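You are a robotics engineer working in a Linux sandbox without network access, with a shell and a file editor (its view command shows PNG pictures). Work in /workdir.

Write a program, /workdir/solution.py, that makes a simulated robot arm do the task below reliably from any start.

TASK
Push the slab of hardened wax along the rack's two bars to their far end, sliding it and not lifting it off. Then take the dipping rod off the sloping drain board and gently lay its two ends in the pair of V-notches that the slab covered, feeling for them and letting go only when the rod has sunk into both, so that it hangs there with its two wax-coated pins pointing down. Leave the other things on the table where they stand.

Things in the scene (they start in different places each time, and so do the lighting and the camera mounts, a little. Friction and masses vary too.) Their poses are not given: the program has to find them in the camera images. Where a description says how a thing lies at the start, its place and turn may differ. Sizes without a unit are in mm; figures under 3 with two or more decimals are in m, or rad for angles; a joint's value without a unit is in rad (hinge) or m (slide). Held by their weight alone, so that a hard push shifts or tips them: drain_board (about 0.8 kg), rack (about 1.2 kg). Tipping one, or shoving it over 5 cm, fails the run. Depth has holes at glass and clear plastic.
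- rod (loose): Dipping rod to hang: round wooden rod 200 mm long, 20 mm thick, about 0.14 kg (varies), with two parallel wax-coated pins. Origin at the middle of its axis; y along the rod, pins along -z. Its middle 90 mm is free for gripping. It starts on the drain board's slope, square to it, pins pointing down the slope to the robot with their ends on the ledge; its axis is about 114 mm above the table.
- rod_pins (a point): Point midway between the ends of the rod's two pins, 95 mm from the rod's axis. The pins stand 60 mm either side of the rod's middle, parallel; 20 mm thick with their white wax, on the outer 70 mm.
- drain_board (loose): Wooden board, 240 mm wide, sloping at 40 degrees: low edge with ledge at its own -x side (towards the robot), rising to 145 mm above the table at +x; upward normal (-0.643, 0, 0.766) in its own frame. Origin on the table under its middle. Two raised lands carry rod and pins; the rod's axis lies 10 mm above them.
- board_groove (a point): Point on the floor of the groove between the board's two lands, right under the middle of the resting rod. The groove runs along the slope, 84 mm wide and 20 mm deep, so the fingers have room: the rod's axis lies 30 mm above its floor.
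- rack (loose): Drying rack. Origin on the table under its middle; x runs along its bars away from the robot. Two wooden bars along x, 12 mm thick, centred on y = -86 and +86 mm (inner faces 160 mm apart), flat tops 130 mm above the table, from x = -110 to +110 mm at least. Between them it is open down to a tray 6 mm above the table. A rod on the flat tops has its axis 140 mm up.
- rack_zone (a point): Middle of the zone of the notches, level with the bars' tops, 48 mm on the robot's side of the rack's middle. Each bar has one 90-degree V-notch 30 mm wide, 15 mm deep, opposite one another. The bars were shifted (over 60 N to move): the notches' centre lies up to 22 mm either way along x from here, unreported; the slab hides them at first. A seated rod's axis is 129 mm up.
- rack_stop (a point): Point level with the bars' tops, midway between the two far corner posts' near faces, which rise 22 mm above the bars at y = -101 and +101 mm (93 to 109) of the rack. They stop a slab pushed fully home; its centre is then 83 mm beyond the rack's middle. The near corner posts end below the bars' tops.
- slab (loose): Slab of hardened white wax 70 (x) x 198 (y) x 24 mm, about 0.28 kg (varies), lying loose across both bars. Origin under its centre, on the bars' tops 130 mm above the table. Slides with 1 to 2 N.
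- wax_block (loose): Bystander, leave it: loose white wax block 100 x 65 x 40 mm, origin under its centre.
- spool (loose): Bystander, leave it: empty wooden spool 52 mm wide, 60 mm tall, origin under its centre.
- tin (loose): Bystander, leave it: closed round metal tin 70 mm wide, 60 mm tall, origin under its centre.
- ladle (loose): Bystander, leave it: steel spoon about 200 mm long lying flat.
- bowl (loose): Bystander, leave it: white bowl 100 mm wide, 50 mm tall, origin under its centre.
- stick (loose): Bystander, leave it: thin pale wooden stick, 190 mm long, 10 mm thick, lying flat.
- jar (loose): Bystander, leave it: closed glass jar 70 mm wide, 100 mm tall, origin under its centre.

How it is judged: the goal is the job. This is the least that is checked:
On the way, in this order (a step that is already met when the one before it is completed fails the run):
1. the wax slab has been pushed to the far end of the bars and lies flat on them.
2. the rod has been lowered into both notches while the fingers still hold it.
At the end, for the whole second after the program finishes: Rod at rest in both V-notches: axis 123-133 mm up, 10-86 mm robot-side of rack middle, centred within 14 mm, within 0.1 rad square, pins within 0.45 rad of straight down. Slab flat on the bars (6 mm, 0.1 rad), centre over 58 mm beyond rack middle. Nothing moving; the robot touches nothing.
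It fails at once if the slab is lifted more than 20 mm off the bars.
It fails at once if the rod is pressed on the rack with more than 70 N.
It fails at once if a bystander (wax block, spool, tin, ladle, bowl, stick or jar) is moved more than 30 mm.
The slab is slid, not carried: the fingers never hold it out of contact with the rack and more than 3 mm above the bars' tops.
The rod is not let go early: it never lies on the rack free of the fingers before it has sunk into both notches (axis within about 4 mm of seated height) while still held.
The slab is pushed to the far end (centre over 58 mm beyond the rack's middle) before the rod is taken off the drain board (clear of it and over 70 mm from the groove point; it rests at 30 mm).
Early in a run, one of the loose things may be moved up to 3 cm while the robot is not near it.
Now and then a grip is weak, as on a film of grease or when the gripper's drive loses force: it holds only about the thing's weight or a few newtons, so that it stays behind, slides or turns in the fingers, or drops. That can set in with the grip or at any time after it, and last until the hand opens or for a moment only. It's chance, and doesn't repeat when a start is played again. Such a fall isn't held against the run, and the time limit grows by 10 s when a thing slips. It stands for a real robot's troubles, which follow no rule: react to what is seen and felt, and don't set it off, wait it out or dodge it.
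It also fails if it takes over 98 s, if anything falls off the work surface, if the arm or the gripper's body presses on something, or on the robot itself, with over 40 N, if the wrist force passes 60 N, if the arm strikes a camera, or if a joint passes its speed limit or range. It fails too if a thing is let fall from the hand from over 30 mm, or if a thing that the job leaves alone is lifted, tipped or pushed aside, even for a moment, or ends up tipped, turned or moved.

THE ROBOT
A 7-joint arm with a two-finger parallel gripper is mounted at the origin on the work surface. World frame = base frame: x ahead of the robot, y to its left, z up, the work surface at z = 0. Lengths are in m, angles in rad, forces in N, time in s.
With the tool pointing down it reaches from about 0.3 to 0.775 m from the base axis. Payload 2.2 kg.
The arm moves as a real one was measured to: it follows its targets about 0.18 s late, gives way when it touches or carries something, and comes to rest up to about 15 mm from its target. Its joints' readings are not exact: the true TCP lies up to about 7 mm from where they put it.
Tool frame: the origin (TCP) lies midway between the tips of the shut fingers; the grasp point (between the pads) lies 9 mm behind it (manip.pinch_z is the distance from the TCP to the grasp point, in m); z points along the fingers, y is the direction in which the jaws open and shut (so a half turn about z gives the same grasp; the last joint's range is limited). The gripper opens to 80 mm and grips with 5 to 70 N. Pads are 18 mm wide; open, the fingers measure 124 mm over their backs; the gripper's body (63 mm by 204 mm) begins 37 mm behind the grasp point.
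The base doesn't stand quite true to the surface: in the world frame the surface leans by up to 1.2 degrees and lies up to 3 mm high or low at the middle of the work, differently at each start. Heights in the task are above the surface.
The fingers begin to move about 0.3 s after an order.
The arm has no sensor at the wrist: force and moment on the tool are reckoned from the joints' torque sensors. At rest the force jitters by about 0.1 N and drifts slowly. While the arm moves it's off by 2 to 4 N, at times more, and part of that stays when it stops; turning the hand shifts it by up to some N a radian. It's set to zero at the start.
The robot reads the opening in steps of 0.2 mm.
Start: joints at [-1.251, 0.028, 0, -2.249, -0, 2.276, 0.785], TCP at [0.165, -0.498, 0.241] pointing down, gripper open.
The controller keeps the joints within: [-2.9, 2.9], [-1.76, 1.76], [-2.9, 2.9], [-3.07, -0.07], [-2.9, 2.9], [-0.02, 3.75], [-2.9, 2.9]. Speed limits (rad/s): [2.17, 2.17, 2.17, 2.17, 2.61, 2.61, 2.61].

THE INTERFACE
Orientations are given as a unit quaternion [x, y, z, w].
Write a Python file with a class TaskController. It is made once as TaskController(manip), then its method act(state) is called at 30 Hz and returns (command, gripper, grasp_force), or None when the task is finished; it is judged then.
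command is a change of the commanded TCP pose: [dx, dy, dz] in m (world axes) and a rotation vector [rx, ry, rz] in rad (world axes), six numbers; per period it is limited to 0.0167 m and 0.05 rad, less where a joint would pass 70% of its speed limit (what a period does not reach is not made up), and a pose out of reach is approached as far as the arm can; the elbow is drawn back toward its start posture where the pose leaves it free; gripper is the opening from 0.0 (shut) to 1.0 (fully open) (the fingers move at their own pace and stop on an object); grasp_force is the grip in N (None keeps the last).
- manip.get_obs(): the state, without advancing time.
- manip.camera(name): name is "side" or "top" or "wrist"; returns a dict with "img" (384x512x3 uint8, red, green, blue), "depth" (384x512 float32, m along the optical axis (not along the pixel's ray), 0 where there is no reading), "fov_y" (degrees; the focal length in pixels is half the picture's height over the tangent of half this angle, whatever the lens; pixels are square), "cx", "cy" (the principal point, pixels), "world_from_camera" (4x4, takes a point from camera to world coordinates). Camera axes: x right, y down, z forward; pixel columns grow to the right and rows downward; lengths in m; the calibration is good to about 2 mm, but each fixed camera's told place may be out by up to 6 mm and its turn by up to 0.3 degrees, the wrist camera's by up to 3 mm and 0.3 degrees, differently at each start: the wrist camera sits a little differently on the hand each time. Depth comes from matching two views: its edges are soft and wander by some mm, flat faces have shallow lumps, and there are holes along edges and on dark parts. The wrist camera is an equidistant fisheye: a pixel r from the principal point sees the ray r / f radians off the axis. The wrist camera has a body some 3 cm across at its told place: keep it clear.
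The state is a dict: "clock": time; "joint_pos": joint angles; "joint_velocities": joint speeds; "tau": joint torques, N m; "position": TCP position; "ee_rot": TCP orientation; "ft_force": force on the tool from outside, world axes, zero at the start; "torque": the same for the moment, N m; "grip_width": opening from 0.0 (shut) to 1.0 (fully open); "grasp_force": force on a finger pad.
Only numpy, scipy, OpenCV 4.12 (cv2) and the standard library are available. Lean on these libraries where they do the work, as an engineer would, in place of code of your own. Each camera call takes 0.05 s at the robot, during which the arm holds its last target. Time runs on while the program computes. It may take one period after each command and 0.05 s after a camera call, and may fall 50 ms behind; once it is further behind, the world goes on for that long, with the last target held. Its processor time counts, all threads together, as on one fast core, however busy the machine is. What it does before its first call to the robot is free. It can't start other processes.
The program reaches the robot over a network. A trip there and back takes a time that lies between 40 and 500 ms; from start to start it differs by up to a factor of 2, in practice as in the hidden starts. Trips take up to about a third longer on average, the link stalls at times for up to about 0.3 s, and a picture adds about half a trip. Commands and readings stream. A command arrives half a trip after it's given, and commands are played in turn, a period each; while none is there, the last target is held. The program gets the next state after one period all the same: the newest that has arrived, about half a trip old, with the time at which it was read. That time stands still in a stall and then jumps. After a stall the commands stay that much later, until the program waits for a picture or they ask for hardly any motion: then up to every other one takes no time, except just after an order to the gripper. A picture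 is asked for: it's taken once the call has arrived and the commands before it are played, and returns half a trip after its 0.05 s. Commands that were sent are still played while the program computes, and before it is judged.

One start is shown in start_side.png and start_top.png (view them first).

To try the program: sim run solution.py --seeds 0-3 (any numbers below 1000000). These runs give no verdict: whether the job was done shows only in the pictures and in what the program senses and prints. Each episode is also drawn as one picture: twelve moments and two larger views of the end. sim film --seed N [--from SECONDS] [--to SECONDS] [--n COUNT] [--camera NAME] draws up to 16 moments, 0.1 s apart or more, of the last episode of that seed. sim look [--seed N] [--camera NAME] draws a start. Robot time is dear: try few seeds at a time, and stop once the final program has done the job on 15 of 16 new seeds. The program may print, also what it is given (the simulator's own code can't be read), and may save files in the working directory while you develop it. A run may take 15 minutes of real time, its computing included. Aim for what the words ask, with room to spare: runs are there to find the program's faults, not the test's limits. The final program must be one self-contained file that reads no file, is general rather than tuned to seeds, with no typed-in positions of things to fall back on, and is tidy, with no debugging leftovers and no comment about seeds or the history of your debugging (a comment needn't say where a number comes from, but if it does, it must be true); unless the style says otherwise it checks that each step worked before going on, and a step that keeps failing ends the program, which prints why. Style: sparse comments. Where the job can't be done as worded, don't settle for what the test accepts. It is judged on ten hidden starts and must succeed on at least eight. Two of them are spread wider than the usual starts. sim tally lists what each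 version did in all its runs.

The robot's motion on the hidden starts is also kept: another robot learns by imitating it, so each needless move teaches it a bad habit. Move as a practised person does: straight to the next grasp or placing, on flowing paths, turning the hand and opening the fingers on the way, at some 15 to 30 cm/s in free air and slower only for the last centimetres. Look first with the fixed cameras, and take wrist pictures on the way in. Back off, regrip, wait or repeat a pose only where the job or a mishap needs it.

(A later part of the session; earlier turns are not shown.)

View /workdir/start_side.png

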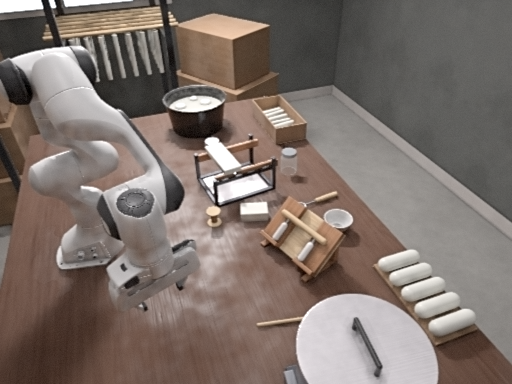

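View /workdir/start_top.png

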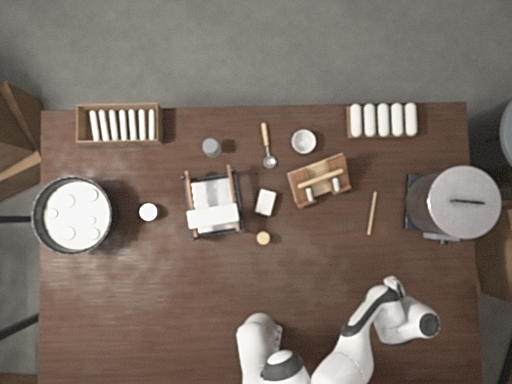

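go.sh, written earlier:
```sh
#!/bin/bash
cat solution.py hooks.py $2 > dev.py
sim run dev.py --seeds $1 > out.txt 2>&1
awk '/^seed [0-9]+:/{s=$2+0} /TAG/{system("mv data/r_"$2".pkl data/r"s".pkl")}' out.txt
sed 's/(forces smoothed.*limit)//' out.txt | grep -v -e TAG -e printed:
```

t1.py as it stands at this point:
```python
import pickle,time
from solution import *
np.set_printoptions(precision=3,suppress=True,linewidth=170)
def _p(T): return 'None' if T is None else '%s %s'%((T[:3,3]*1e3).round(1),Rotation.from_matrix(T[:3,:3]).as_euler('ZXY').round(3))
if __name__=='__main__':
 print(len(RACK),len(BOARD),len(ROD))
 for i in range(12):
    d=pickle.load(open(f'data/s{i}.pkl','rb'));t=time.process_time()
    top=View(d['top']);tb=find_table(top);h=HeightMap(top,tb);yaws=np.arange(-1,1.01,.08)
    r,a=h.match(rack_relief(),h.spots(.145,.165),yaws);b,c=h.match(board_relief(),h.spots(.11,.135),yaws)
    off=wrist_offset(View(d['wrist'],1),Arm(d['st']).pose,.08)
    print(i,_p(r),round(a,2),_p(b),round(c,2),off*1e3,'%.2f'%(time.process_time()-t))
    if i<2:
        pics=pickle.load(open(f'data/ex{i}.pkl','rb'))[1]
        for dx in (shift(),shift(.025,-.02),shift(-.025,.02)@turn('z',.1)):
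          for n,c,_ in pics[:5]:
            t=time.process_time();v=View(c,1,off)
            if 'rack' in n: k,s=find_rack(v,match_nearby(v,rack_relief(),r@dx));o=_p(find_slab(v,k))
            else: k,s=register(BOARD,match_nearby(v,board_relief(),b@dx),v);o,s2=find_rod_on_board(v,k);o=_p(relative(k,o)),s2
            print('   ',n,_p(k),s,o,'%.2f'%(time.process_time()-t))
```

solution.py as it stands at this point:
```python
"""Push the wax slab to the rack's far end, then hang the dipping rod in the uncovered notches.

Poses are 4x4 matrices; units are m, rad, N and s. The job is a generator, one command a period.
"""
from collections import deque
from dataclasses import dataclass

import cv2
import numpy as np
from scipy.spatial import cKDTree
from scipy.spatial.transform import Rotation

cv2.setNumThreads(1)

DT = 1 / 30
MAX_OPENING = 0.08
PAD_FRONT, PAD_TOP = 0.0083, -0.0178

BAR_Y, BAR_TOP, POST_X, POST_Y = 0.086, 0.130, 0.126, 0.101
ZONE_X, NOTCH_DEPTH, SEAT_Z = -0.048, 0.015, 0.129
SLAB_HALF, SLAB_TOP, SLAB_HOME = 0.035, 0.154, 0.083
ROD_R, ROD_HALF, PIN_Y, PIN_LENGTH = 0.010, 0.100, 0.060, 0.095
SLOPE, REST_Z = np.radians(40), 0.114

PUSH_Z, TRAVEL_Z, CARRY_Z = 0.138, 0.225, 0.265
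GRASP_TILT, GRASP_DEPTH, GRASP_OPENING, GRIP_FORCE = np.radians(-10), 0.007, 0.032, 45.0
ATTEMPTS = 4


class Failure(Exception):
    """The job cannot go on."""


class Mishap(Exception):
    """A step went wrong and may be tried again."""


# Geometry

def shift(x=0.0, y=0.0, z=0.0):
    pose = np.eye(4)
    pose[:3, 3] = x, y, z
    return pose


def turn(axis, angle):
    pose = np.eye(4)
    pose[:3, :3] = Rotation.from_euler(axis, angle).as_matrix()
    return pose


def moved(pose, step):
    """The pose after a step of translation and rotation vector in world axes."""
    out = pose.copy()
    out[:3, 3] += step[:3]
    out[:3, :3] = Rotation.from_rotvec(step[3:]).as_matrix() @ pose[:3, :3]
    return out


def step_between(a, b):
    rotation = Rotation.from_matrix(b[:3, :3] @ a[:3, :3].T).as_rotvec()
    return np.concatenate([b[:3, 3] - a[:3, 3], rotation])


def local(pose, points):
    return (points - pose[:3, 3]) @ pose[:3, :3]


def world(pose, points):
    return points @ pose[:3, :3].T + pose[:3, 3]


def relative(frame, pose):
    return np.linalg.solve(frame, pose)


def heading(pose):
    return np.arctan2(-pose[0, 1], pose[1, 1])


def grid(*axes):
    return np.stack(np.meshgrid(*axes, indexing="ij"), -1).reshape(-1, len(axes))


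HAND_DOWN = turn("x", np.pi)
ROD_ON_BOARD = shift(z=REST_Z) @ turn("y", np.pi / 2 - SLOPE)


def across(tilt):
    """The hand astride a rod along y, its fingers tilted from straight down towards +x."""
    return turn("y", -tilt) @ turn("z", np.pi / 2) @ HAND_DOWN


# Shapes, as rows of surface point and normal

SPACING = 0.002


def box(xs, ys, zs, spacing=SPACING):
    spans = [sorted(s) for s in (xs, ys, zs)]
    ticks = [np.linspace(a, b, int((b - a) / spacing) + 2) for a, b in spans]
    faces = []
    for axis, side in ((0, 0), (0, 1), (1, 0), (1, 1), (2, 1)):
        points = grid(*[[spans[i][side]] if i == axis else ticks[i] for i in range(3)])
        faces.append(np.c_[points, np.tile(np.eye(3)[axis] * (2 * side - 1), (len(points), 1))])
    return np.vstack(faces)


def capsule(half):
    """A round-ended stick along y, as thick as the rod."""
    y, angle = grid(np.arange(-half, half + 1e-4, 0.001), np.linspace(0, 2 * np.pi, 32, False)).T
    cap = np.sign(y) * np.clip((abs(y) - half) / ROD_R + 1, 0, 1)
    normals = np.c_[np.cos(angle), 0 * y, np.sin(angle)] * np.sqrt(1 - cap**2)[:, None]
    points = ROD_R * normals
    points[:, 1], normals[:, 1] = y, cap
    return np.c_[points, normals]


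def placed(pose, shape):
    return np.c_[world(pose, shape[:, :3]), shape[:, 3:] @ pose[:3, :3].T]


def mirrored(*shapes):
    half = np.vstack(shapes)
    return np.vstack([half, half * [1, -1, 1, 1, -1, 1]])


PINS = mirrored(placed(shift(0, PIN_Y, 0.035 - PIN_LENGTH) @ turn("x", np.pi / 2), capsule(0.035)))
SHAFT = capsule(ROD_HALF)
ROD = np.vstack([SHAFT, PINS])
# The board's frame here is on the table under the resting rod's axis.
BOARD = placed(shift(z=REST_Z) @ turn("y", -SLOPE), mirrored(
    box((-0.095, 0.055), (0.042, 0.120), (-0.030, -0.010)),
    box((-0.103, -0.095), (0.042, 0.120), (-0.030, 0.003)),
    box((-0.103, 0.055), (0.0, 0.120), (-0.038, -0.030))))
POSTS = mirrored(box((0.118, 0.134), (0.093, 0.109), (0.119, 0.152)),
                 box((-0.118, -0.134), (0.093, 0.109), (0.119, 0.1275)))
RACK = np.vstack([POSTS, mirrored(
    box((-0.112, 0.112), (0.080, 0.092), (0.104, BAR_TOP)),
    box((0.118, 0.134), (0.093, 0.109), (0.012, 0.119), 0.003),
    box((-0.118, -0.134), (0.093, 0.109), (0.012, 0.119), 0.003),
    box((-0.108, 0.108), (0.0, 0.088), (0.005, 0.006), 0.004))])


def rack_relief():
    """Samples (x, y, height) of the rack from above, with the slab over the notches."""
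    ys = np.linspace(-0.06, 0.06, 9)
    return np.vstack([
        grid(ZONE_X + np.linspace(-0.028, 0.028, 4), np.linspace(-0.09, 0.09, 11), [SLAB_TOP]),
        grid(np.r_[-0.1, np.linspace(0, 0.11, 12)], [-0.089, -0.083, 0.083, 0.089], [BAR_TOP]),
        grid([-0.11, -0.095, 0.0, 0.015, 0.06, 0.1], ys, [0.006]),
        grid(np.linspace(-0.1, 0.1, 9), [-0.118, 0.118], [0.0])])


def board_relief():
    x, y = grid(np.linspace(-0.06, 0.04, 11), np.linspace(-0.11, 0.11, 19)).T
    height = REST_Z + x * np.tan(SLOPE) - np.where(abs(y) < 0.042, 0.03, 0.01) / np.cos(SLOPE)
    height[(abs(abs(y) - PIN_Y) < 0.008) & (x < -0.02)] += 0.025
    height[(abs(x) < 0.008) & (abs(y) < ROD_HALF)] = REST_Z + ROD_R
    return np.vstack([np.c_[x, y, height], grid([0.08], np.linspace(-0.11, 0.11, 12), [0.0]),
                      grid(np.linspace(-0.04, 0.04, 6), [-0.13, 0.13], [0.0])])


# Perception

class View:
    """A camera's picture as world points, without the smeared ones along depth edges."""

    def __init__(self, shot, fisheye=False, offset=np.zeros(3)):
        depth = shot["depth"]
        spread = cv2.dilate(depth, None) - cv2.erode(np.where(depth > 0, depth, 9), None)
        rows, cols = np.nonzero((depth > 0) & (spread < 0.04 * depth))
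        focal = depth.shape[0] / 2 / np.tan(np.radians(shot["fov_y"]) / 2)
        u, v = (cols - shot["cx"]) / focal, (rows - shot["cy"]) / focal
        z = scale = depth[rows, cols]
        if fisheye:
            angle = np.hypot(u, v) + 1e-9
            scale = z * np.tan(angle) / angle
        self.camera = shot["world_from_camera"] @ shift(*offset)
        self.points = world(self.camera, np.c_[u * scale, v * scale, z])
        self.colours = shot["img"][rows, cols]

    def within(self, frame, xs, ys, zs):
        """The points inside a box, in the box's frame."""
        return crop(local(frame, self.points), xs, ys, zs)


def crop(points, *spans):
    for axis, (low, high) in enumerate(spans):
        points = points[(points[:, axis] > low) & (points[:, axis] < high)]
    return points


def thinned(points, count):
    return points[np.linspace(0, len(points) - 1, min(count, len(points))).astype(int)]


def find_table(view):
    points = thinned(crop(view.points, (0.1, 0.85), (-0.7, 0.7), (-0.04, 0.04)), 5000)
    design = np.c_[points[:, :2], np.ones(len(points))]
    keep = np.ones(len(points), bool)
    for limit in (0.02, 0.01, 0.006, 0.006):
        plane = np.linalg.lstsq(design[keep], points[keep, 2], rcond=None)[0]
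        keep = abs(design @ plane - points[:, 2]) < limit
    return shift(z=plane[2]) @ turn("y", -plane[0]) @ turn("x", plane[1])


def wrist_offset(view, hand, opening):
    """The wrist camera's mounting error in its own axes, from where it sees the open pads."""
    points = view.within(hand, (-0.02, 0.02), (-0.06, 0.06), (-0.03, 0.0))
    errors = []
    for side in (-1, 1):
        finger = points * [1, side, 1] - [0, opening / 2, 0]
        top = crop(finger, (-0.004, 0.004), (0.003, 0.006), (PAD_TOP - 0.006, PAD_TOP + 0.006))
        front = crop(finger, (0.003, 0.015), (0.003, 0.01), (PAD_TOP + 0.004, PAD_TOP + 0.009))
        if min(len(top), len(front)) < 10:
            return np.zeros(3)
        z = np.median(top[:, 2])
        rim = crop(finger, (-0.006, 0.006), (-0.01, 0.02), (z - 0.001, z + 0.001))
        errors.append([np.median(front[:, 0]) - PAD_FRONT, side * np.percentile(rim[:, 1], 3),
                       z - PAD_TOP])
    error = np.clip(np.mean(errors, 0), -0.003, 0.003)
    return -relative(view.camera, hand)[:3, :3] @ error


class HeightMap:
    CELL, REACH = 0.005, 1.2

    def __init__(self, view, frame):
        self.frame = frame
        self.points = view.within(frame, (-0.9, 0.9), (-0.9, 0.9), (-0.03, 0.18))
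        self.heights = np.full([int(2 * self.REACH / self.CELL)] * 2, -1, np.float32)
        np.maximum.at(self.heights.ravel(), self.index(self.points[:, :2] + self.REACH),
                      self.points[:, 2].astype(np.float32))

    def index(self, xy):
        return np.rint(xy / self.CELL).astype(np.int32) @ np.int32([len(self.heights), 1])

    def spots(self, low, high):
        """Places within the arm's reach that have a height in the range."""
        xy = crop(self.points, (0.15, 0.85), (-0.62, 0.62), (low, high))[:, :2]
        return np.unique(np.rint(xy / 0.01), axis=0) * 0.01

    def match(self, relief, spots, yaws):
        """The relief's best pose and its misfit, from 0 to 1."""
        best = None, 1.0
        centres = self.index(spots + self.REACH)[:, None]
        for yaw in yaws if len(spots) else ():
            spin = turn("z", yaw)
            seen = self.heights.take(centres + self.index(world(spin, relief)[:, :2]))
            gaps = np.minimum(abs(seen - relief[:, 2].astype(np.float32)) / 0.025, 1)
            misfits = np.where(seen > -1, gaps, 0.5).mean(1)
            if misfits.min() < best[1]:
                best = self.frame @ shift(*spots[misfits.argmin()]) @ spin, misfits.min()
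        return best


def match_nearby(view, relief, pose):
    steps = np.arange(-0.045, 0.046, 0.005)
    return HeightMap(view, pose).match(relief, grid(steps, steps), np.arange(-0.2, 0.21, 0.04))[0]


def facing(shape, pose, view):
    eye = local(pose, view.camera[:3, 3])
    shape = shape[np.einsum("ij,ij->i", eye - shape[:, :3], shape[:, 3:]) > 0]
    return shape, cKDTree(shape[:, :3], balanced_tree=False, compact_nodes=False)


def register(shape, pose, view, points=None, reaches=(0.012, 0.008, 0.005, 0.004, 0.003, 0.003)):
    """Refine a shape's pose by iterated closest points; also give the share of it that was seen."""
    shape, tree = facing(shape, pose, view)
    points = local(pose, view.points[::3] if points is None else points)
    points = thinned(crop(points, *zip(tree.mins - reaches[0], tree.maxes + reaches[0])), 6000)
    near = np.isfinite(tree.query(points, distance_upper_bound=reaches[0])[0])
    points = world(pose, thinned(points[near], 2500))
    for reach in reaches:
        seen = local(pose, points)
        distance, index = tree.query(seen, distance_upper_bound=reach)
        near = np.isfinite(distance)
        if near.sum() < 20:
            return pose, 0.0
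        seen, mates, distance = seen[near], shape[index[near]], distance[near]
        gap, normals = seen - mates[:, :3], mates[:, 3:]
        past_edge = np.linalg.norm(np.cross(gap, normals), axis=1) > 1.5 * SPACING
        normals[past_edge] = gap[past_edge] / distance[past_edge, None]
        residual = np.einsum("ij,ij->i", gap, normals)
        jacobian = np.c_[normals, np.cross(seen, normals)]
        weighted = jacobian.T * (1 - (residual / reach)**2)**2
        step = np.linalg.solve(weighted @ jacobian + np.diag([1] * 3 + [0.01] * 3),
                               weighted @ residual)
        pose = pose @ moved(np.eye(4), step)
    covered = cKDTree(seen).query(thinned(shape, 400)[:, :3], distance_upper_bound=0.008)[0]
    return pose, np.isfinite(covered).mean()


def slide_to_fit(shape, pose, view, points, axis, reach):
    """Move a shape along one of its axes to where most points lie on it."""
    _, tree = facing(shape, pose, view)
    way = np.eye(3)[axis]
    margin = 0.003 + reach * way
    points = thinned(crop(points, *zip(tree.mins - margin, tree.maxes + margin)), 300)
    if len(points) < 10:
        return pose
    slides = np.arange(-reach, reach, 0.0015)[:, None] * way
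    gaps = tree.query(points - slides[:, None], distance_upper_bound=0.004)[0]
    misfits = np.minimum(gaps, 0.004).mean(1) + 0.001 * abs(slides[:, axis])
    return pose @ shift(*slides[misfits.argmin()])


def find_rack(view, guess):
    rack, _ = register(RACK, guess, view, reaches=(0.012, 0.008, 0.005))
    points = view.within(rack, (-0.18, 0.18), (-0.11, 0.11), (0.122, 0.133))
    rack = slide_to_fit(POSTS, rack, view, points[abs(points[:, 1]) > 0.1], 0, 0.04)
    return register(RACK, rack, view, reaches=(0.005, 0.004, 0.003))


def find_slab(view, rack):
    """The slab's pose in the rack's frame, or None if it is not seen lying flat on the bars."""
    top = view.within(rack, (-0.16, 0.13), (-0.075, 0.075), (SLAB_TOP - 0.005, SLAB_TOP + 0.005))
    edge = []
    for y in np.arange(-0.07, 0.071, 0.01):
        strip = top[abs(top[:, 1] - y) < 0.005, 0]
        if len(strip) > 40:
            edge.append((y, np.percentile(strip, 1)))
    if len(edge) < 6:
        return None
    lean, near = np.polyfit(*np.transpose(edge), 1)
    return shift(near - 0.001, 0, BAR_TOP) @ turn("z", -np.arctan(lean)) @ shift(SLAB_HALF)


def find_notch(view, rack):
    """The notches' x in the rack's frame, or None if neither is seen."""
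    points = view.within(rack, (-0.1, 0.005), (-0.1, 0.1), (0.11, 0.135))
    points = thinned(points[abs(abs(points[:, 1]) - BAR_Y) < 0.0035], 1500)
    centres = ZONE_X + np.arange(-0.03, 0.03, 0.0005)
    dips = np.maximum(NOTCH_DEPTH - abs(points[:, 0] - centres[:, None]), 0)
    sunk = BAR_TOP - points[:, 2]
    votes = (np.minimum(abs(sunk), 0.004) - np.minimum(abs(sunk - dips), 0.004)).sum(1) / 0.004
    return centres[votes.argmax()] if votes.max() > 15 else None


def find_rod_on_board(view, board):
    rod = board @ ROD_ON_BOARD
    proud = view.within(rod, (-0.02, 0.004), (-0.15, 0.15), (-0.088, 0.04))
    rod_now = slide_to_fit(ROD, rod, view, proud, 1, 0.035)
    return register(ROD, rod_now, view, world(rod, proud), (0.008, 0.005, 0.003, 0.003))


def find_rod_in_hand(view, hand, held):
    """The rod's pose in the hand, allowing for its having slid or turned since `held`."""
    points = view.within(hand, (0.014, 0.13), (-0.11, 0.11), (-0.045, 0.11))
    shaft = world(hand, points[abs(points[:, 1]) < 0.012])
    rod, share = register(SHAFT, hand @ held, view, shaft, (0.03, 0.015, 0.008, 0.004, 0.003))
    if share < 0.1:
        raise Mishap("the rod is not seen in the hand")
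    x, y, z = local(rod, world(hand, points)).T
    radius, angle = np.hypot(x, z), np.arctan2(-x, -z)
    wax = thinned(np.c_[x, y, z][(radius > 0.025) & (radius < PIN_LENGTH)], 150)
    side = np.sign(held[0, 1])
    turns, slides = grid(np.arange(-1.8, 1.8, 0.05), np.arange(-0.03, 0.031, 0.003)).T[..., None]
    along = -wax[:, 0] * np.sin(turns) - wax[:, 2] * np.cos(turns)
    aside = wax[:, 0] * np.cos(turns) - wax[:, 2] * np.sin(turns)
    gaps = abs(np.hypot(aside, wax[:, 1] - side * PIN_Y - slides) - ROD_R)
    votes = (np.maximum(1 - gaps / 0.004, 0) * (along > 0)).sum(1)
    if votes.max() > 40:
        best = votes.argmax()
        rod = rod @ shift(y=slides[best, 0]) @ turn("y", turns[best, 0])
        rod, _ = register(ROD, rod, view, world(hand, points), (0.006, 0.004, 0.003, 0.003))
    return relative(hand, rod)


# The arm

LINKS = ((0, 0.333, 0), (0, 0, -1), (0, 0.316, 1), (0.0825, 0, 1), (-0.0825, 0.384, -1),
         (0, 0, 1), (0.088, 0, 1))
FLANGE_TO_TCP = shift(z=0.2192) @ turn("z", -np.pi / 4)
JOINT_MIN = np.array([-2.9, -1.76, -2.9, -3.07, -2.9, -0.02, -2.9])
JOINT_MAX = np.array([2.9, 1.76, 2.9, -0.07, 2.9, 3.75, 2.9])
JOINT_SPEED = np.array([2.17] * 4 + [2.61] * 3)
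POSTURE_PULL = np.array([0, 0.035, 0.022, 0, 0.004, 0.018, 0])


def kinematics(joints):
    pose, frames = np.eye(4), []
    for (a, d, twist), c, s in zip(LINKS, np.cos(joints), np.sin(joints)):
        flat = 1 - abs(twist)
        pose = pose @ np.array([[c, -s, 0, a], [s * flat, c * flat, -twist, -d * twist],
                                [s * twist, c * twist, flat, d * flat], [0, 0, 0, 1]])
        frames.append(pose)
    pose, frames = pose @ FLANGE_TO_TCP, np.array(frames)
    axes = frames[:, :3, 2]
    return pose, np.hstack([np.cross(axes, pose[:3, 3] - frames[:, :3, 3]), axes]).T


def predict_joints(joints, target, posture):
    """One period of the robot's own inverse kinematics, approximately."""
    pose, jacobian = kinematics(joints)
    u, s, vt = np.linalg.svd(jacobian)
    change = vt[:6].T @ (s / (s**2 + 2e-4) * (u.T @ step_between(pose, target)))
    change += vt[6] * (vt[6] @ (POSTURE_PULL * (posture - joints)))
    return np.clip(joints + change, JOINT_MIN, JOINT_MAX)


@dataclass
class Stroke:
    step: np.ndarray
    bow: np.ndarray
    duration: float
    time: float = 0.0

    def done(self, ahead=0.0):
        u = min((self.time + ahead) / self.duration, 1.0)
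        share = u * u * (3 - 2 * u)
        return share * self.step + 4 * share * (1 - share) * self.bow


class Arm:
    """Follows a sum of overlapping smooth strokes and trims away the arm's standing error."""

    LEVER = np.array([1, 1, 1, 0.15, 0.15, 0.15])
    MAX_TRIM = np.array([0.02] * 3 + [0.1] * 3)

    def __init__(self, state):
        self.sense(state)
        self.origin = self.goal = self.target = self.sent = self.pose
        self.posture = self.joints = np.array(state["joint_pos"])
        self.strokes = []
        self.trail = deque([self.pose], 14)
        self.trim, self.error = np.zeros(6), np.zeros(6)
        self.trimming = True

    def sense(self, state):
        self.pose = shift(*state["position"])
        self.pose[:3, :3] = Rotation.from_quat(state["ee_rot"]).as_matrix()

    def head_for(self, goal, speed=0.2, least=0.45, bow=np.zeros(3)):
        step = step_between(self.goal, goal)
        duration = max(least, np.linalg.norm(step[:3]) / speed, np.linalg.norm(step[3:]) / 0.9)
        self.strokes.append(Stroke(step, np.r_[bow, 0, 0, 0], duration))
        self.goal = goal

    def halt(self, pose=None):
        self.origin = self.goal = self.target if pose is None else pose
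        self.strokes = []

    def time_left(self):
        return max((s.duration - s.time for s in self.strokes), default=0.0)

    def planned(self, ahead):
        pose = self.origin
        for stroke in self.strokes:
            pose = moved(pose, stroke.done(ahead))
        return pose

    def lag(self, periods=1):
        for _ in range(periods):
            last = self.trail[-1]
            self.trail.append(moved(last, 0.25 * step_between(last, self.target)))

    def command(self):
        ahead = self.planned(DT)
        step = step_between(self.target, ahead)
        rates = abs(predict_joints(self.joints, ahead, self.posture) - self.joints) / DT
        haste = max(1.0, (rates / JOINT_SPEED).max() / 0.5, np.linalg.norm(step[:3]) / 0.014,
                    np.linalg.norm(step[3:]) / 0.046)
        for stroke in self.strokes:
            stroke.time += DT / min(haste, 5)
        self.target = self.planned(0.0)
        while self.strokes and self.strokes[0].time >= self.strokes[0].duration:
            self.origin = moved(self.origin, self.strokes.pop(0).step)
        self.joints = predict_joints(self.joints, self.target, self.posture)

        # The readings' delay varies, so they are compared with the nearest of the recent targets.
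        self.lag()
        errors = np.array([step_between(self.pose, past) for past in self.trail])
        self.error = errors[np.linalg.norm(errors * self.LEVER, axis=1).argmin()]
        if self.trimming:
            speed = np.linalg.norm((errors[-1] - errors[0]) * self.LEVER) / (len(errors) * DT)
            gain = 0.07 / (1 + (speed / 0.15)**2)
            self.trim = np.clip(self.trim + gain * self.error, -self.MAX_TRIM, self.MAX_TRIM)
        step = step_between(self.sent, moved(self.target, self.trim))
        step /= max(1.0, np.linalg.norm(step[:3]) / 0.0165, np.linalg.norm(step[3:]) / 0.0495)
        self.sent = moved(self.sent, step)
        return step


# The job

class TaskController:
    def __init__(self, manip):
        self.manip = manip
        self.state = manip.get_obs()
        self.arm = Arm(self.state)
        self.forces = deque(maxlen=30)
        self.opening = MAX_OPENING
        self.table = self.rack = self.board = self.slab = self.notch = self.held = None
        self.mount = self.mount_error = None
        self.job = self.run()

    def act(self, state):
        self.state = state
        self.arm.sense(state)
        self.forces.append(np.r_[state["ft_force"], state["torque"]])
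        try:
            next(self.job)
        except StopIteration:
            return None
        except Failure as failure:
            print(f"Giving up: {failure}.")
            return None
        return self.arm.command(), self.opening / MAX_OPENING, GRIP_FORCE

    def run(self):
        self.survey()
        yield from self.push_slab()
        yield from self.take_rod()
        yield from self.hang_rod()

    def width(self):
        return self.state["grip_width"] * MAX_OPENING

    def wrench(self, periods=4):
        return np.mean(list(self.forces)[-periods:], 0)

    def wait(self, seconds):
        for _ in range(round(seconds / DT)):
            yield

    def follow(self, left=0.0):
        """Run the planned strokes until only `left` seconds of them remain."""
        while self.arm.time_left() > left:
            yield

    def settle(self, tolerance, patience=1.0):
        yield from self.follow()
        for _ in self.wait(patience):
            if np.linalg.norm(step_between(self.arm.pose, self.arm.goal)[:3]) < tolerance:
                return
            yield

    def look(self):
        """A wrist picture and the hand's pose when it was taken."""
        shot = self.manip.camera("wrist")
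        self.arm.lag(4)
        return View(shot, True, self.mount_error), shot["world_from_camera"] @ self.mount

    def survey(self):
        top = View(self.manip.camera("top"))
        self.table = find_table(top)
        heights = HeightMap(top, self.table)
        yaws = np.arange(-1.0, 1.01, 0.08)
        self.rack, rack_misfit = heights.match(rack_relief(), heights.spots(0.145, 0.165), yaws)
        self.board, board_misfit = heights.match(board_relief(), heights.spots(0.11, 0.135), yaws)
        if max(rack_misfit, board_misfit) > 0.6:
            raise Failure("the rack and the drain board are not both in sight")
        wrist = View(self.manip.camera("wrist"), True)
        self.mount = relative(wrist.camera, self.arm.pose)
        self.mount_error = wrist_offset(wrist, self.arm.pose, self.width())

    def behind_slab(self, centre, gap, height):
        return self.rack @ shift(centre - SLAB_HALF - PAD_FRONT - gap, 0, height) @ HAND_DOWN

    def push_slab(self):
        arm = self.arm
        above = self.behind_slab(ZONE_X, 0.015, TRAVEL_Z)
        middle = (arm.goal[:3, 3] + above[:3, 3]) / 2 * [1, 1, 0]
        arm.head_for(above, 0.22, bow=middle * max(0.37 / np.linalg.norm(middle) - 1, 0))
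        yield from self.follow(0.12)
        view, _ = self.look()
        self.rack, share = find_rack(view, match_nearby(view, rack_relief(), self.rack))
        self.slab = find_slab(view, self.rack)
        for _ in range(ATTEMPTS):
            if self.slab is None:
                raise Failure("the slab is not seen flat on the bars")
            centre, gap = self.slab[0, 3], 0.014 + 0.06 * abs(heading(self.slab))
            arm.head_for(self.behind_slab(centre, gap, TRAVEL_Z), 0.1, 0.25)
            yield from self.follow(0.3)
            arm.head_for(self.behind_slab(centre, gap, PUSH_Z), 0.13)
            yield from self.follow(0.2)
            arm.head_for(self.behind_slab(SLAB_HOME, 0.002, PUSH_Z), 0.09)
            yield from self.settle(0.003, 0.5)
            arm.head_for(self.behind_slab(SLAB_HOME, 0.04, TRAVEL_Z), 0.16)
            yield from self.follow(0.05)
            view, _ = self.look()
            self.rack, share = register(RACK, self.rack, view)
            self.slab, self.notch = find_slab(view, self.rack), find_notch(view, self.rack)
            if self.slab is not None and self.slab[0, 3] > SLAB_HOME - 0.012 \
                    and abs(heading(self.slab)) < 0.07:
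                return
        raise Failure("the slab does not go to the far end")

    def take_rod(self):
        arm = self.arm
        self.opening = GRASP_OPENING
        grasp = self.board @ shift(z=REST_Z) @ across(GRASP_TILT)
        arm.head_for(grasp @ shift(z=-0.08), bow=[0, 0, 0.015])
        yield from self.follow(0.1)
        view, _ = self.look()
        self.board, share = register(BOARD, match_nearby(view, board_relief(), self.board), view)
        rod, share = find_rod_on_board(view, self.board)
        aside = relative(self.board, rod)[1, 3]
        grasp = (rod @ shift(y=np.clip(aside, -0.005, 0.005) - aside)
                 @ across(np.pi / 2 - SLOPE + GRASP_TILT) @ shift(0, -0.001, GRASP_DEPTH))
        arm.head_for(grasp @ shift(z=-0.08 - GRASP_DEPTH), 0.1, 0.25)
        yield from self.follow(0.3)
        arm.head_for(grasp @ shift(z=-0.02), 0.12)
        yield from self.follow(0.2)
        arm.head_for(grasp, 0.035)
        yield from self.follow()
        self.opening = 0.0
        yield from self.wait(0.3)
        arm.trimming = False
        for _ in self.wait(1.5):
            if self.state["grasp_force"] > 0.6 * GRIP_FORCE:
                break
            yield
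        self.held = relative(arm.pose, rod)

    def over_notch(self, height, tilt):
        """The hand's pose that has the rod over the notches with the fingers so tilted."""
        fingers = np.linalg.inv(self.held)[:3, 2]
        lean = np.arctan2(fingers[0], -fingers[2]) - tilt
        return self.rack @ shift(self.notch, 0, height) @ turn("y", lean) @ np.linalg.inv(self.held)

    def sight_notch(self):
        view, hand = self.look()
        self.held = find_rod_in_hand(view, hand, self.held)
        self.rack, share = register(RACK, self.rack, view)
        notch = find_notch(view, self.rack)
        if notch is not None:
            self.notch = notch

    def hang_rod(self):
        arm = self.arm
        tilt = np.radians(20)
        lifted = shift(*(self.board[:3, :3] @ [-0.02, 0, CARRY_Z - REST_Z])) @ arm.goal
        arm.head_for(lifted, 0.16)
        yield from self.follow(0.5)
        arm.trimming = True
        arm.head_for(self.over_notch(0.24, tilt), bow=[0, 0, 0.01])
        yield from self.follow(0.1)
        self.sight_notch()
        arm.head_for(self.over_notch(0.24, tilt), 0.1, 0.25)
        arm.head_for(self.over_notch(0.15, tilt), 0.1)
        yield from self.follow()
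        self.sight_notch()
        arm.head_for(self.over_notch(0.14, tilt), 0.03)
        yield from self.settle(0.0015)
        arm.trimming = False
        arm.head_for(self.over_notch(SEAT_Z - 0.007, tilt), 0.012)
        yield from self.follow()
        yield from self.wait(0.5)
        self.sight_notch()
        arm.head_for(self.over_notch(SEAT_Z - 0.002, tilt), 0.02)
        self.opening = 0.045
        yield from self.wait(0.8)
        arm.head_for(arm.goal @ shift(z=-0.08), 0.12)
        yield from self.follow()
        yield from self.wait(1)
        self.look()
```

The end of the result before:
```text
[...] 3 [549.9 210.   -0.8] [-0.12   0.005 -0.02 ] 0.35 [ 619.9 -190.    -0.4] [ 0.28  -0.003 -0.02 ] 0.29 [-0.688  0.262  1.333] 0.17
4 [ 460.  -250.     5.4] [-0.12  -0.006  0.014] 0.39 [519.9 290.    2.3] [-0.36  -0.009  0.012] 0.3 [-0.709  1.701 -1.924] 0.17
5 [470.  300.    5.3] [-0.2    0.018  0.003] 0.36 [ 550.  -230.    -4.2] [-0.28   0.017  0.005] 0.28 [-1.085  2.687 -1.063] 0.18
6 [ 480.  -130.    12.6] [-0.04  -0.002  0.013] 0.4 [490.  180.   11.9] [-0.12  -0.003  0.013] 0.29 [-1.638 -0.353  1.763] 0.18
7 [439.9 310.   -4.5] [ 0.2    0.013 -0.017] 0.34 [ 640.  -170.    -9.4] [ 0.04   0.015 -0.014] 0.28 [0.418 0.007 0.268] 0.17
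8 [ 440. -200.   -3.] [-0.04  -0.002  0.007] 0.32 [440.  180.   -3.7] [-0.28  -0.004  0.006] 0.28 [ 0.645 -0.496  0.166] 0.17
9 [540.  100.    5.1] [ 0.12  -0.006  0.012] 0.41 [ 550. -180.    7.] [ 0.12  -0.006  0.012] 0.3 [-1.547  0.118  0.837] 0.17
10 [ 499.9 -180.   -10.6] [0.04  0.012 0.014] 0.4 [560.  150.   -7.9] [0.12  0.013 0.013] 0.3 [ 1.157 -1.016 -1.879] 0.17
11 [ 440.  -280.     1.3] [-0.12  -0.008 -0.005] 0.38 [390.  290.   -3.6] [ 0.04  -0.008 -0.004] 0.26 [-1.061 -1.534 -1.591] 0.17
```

```bash
cd /workdir; cat > ed.py <<'E'
def ed(*pairs,f='solution.py'):
    s=open(f).read()
    for a,b in pairs:
        assert s.count(a)>=1,a
        s=s.replace(a,b)
    open(f,'w').write(s)
E
python3 - <<'E'
from ed import ed
ed(('''    """Samples (x, y, height) of the rack from above, with the slab over the notches."""''','''    """Samples (x, y, height) of the rack from above, centred on the slab over the notches."""'''),
('''[-0.118, 0.118], [0.0])])''','''[-0.118, 0.118], [0.0])]) - [ZONE_X, 0, 0]'''),
('''self.rack, rack_misfit = heights''','''zone, rack_misfit = heights'''),
('''        wrist = View(self.manip''','''        self.rack = zone @ shift(-ZONE_X)
        wrist = View(self.manip'''),
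('''find_rack(view, match_nearby(view, rack_relief(), self.rack))''','find_rack(view, self.rack)'),
('''    rack, _ = register(RACK, guess, view,''','''    zone = match_nearby(view, rack_relief(), guess @ shift(ZONE_X))
    rack, _ = register(RACK, zone @ shift(-ZONE_X), view,'''),
('''offset=np.zeros(3)):
        depth''','''offset=np.zeros(3), stride=1):
        depth'''),
('''        rows, cols = np.nonzero((depth > 0) & (spread < 0.04 * depth))''','''        sound = (depth > 0) & (spread < 0.04 * depth)
        rows, cols = np.array(np.nonzero(sound[::stride, ::stride])) * stride'''),
('view.points[::3]','view.points'),
('View(shot, True, self.mount_error)','View(shot, True, self.mount_error, 2)'),
('reaches[0])), 6000)','reaches[0])), 4000)'),('points[near], 2500','points[near], 1500'),
('len(strip) > 40','len(strip) > 20'),('votes.max() > 15','votes.max() > 8'),
('''        self.points = view.within(frame, (-0.9''','''        self.points = view.within(frame, (-0.9'''),
)
ed(('View(c,1,off)','View(c,1,off,2)'),("find_rack(v,match_nearby(v,rack_relief(),r@dx))","find_rack(v,r@dx)"),(";b,c=h",";r=r@shift(.048);b,c=h"),(",shift(.025,-.02)",""),f='t1.py')
E
OMP_NUM_THREADS=1 python3 t1.py; ./go.sh 0-1
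```

```text
18844 28424 10976
0 [ 478.  -198.1    0.6] [0.04  0.013 0.   ] 0.28 [490.   90.    4.2] [-0.44   0.011  0.006] 0.25 [-1.772 -1.113  1.182] 0.23
    rack_hi [ 475.5 -207.6    5.6] [ 0.09  -0.006 -0.004] 0.435 [-44.2  -1.1 130. ] [-0.032  0.     0.   ] 0.11
    rack_lo [ 476.  -205.1    4.9] [ 0.095 -0.005 -0.009] 0.29 [-44.8  -0.9 130. ] [-0.026  0.     0.   ] 0.10
    rack_mid [ 475.4 -206.7    5.3] [ 0.093 -0.006 -0.004] 0.575 [-40.5   0.6 130. ] [0.016 0.    0.   ] 0.09
    board_hi [492.3  81.8   7.4] [-0.432  0.003 -0.01 ] 0.5775 ('[  0.1   2.5 113.7] [-0.001  0.002  0.874]', np.float64(0.9975)) 0.10
    board_lo [491.4  83.7   6.4] [-0.432  0.007 -0.01 ] 0.51 ('[  0.4   3.1 114. ] [ 0.002 -0.001  0.875]', np.float64(0.9975)) 0.13
    rack_hi [ 475.8 -207.6    5.6] [ 0.089 -0.006 -0.004] 0.44 [-44.6  -1.1 130. ] [-0.031  0.     0.   ] 0.10
    rack_lo [ 475.9 -205.1    4.9] [ 0.095 -0.005 -0.009] 0.2875 [-44.7  -0.9 130. ] [-0.026  0.     0.   ] 0.08
    rack_mid [ 475.2 -206.5    5.3] [ 0.092 -0.005 -0.004] 0.56 [-40.4   0.6 130. ] [0.016 0.    0.   ] 0.08
    board_hi [492.2  81.8   7.4] [-0.433  0.003 -0.009] 0.5625 ('[  0.1   2.5 113.7] [-0.001  0.002  0.873]', np.float64(0.9975)) 0.12
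    board_lo [491.5  83.7   6.5] [-0.43   0.006 -0.01 ] 0.5075 ('[  0.3   3.  113.9] [0.    0.    0.875]', np.float64(0.9975)) 0.09
1 [477.9 138.1   0. ] [-0.04   0.004  0.018] 0.31 [ 449.9 -170.    -0.8] [0.44  0.012 0.014] 0.31 [ 1.604 -0.755  0.175] 0.20
    rack_hi [490.5 121.6   5.9] [-0.039 -0.013  0.001] 0.375 [-48.4  -0.3 130. ] [-0.007  0.     0.   ] 0.11
    rack_lo [488.7 125.2   6.1] [-0.036 -0.009  0.001] 0.2175 [-48.8  -0.1 130. ] [-0.003  0.     0.   ] 0.11
    rack_mid [489.7 123.4   4.9] [-0.034 -0.01   0.001] 0.5525 [-46.7   0.  130. ] [0.001 0.    0.   ] 0.12
    board_hi [ 463.6 -193.6    5.3] [ 0.432 -0.017  0.016] 0.55 ('[  0.1   2.6 113.8] [0.002 0.    0.874]', np.float64(0.9975)) 0.14
    board_lo [ 463.4 -191.2    5. ] [ 0.435 -0.015  0.017] 0.4875 ('[ -0.    2.4 113.9] [0.001 0.    0.87 ]', np.float64(0.9925)) 0.14
    rack_hi [490.9 121.6   5.9] [-0.037 -0.013  0.   ] 0.38 [-48.8  -0.3 130. ] [-0.009  0.     0.   ] 0.11
    rack_lo [488.9 125.4   6.1] [-0.035 -0.009  0.001] 0.2225 [-49.   -0.1 130. ] [-0.004  0.     0.   ] 0.10
    rack_mid [489.6 123.6   4.8] [-0.037 -0.01   0.   ] 0.5575 [-46.6   0.1 130. ] [0.004 0.    0.   ] 0.11
    board_hi [ 463.5 -193.5    5.2] [ 0.432 -0.017  0.016] 0.54 ('[  0.1   2.5 113.9] [0.002 0.    0.874]', np.float64(0.9975)) 0.13
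    board_lo [ 463.3 -191.1    5. ] [ 0.435 -0.015  0.016] 0.4875 ('[  0.    2.4 113.9] [0.002 0.    0.871]', np.float64(0.9925)) 0.13
2 [ 477.1 -279.5    0.7] [-0.2    0.015 -0.004] 0.3 [560.  210.    7.9] [ 0.2    0.012 -0.009] 0.31 [-0.857 -1.574 -1.167] 0.20
3 [557.5 214.3  -0.7] [-0.12   0.005 -0.02 ] 0.31 [ 619.9 -190.    -0.4] [ 0.28  -0.003 -0.02 ] 0.29 [-0.688  0.262  1.333] 0.20
4 [ 487.  -249.5    5. ] [-0.2   -0.007  0.013] 0.28 [519.9 290.    2.3] [-0.36  -0.009  0.012] 0.3 [-0.709  1.701 -1.924] 0.19
5 [497.  290.4   5.1] [-0.2    0.018  0.003] 0.29 [ 550.  -230.    -4.2] [-0.28   0.017  0.005] 0.28 [-1.085  2.687 -1.063] 0.21
6 [ 497.9 -131.9   12.4] [-0.04  -0.002  0.013] 0.3 [490.  180.   11.9] [-0.12  -0.003  0.013] 0.29 [-1.638 -0.353  1.763] 0.22
7 [457.5 315.7  -4.2] [ 0.12   0.014 -0.016] 0.28 [ 640.  -170.    -9.4] [ 0.04   0.015 -0.014] 0.28 [0.418 0.007 0.268] 0.20
8 [ 458.  -201.9   -3.1] [-0.04  -0.002  0.007] 0.29 [440.  180.   -3.7] [-0.28  -0.004  0.006] 0.28 [ 0.645 -0.496  0.166] 0.19
9 [557.6  95.7   4.9] [ 0.12  -0.006  0.012] 0.32 [ 550. -180.    7.] [ 0.12  -0.006  0.012] 0.3 [-1.547  0.118  0.837] 0.18
10 [ 527.6 -184.2  -11.1] [0.12  0.013 0.013] 0.3 [560.  150.   -7.9] [0.12  0.013 0.013] 0.3 [ 1.157 -1.016 -1.879] 0.18
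11 [ 457.6 -285.7    1.4] [-0.12  -0.008 -0.005] 0.29 [390.  290.   -3.6] [ 0.04  -0.008 -0.004] 0.26 [-1.061 -1.534 -1.591] 0.19
seed 0: ran (10.18 s)
  peaks : {'wrist_N': 6.15, 'joint_speed': 0.25}
    numpy/linalg/_linalg.py:2431: RuntimeWarning: invalid value encountered in det
      r = _umath_linalg.det(a, signature=signature)
    top: rack [ 478.  -198.1    0.6] [0.04  0.013 0.   ] board [490.   90.    4.2] [-0.44   0.011  0.006]
     1.81 find_rack (75ms) [ 474.7 -206.4    4.6] [ 0.091 -0.006 -0.008] 0.28
     1.81 find_slab (8ms) [-44.3  -1.  130. ] [-0.027  0.     0.   ]
     5.11 find_slab (11ms) [ 74.8  -0.1 130. ] [-0.002  0.     0.   ]
     5.11 find_notch (3ms) None rack [ 476.7 -205.4    4.3] [ 0.094 -0.004 -0.002]
     6.64 find_rod_on_board (32ms) [  0.1   2.7 113.9] [-0.001  0.001  0.873] 0.99 board [491.1  81.    6. ] [-0.432  0.001 -0.011]
    Traceback (most recent call last):
      File "/workdir/dev.py", line 691, in act
        try: r=super().act(st)
               ~~~~~~~~~~~^^^^
      File "/workdir/dev.py", line 507, in act
        next(self.job)
        ~~~~^^^^^^^^^^
      File "/workdir/dev.py", line 519, in run
        yield from self.hang_rod()
      File "/workdir/dev.py", line 643, in hang_rod
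        arm.head_for(self.over_notch(0.24, tilt), bow=[0, 0, 0.01])
        ~~~~~~~~~~~~^^^^^^^^^^^^^^^^^^^^^^^^^^^^^^^^^^^^^^^^^^^^^^^
      File "/workdir/dev.py", line 439, in head_for
        step = step_between(self.goal, goal)
      File "/workdir/dev.py", line 61, in step_between
        rotation = Rotation.from_matrix(b[:3, :3] @ a[:3, :3].T).as_rotvec()
                   ~~~~~~~~~~~~~~~~~~~~^^^^^^^^^^^^^^^^^^^^^^^^^
      File "scipy/spatial/transform/_rotation.pyx", line 1159, in scipy.spatial.transform._rotation.Rotation.from_matrix
    numpy.linalg.LinAlgError: SVD did not converge
    
seed 1: ran (20.97 s)
  peaks : {'wrist_N': 9.94, 'joint_speed': 0.52}
    top: rack [477.9 138.1   0. ] [-0.04   0.004  0.018] board [ 449.9 -170.    -0.8] [0.44  0.012 0.014]
     3.23 find_rack (68ms) [488.5 124.2   5.9] [-0.036 -0.011  0.003] 0.23
     3.23 find_slab (12ms) [-48.9  -0.2 130. ] [-0.005  0.     0.   ]
     6.59 find_slab (11ms) [ 81.9  -0.5 130. ] [-0.014  0.     0.   ]
     6.59 find_notch (3ms) -64.5 rack [489.2 124.5   3.8] [-0.034 -0.009  0.001]
     9.15 find_rod_on_board (44ms) [ -0.1   2.5 114. ] [-0.001 -0.     0.871] 0.99 board [ 463.8 -192.1    5.3] [ 0.436 -0.016  0.016]
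    12.81 find_rod_in_hand (63ms) hand in rod [ 1.8 -5.6 -1.6] [-0.003 -0.001 -0.693] rod in rack [-60.8 -22.9 238.6] [ 0.079 -0.014  0.412]
    12.81 find_notch (0ms) -64.5 rack [488.6 125.4   5.6] [-0.033 -0.01   0.002]
    13.87 find_rod_in_hand (55ms) hand in rod [ 1.7 -5.4 -1.6] [-0.006 -0.002 -0.692] rod in rack [-73.3  -5.6 160.3] [ 0.003 -0.023  0.33 ]
    13.87 find_notch (3ms) None rack [486.  130.1   5. ] [-0.03  -0.001  0.005]
    16.78 find_rod_in_hand (66ms) hand in rod [ 2.2 -5.6 -1.1] [-0.012 -0.003 -0.965] rod in rack [-63.7  -0.3 130.1] [-0.     0.008  0.6  ]
    16.78 find_notch (7ms) -65.5 rack [484.4 130.5   4. ] [-0.032  0.002  0.009]
seed 0 drawn, picture: /workdir/pics/film_16_0.png
seed 1 drawn, picture: /workdir/pics/film_16_1.png
2 run
```

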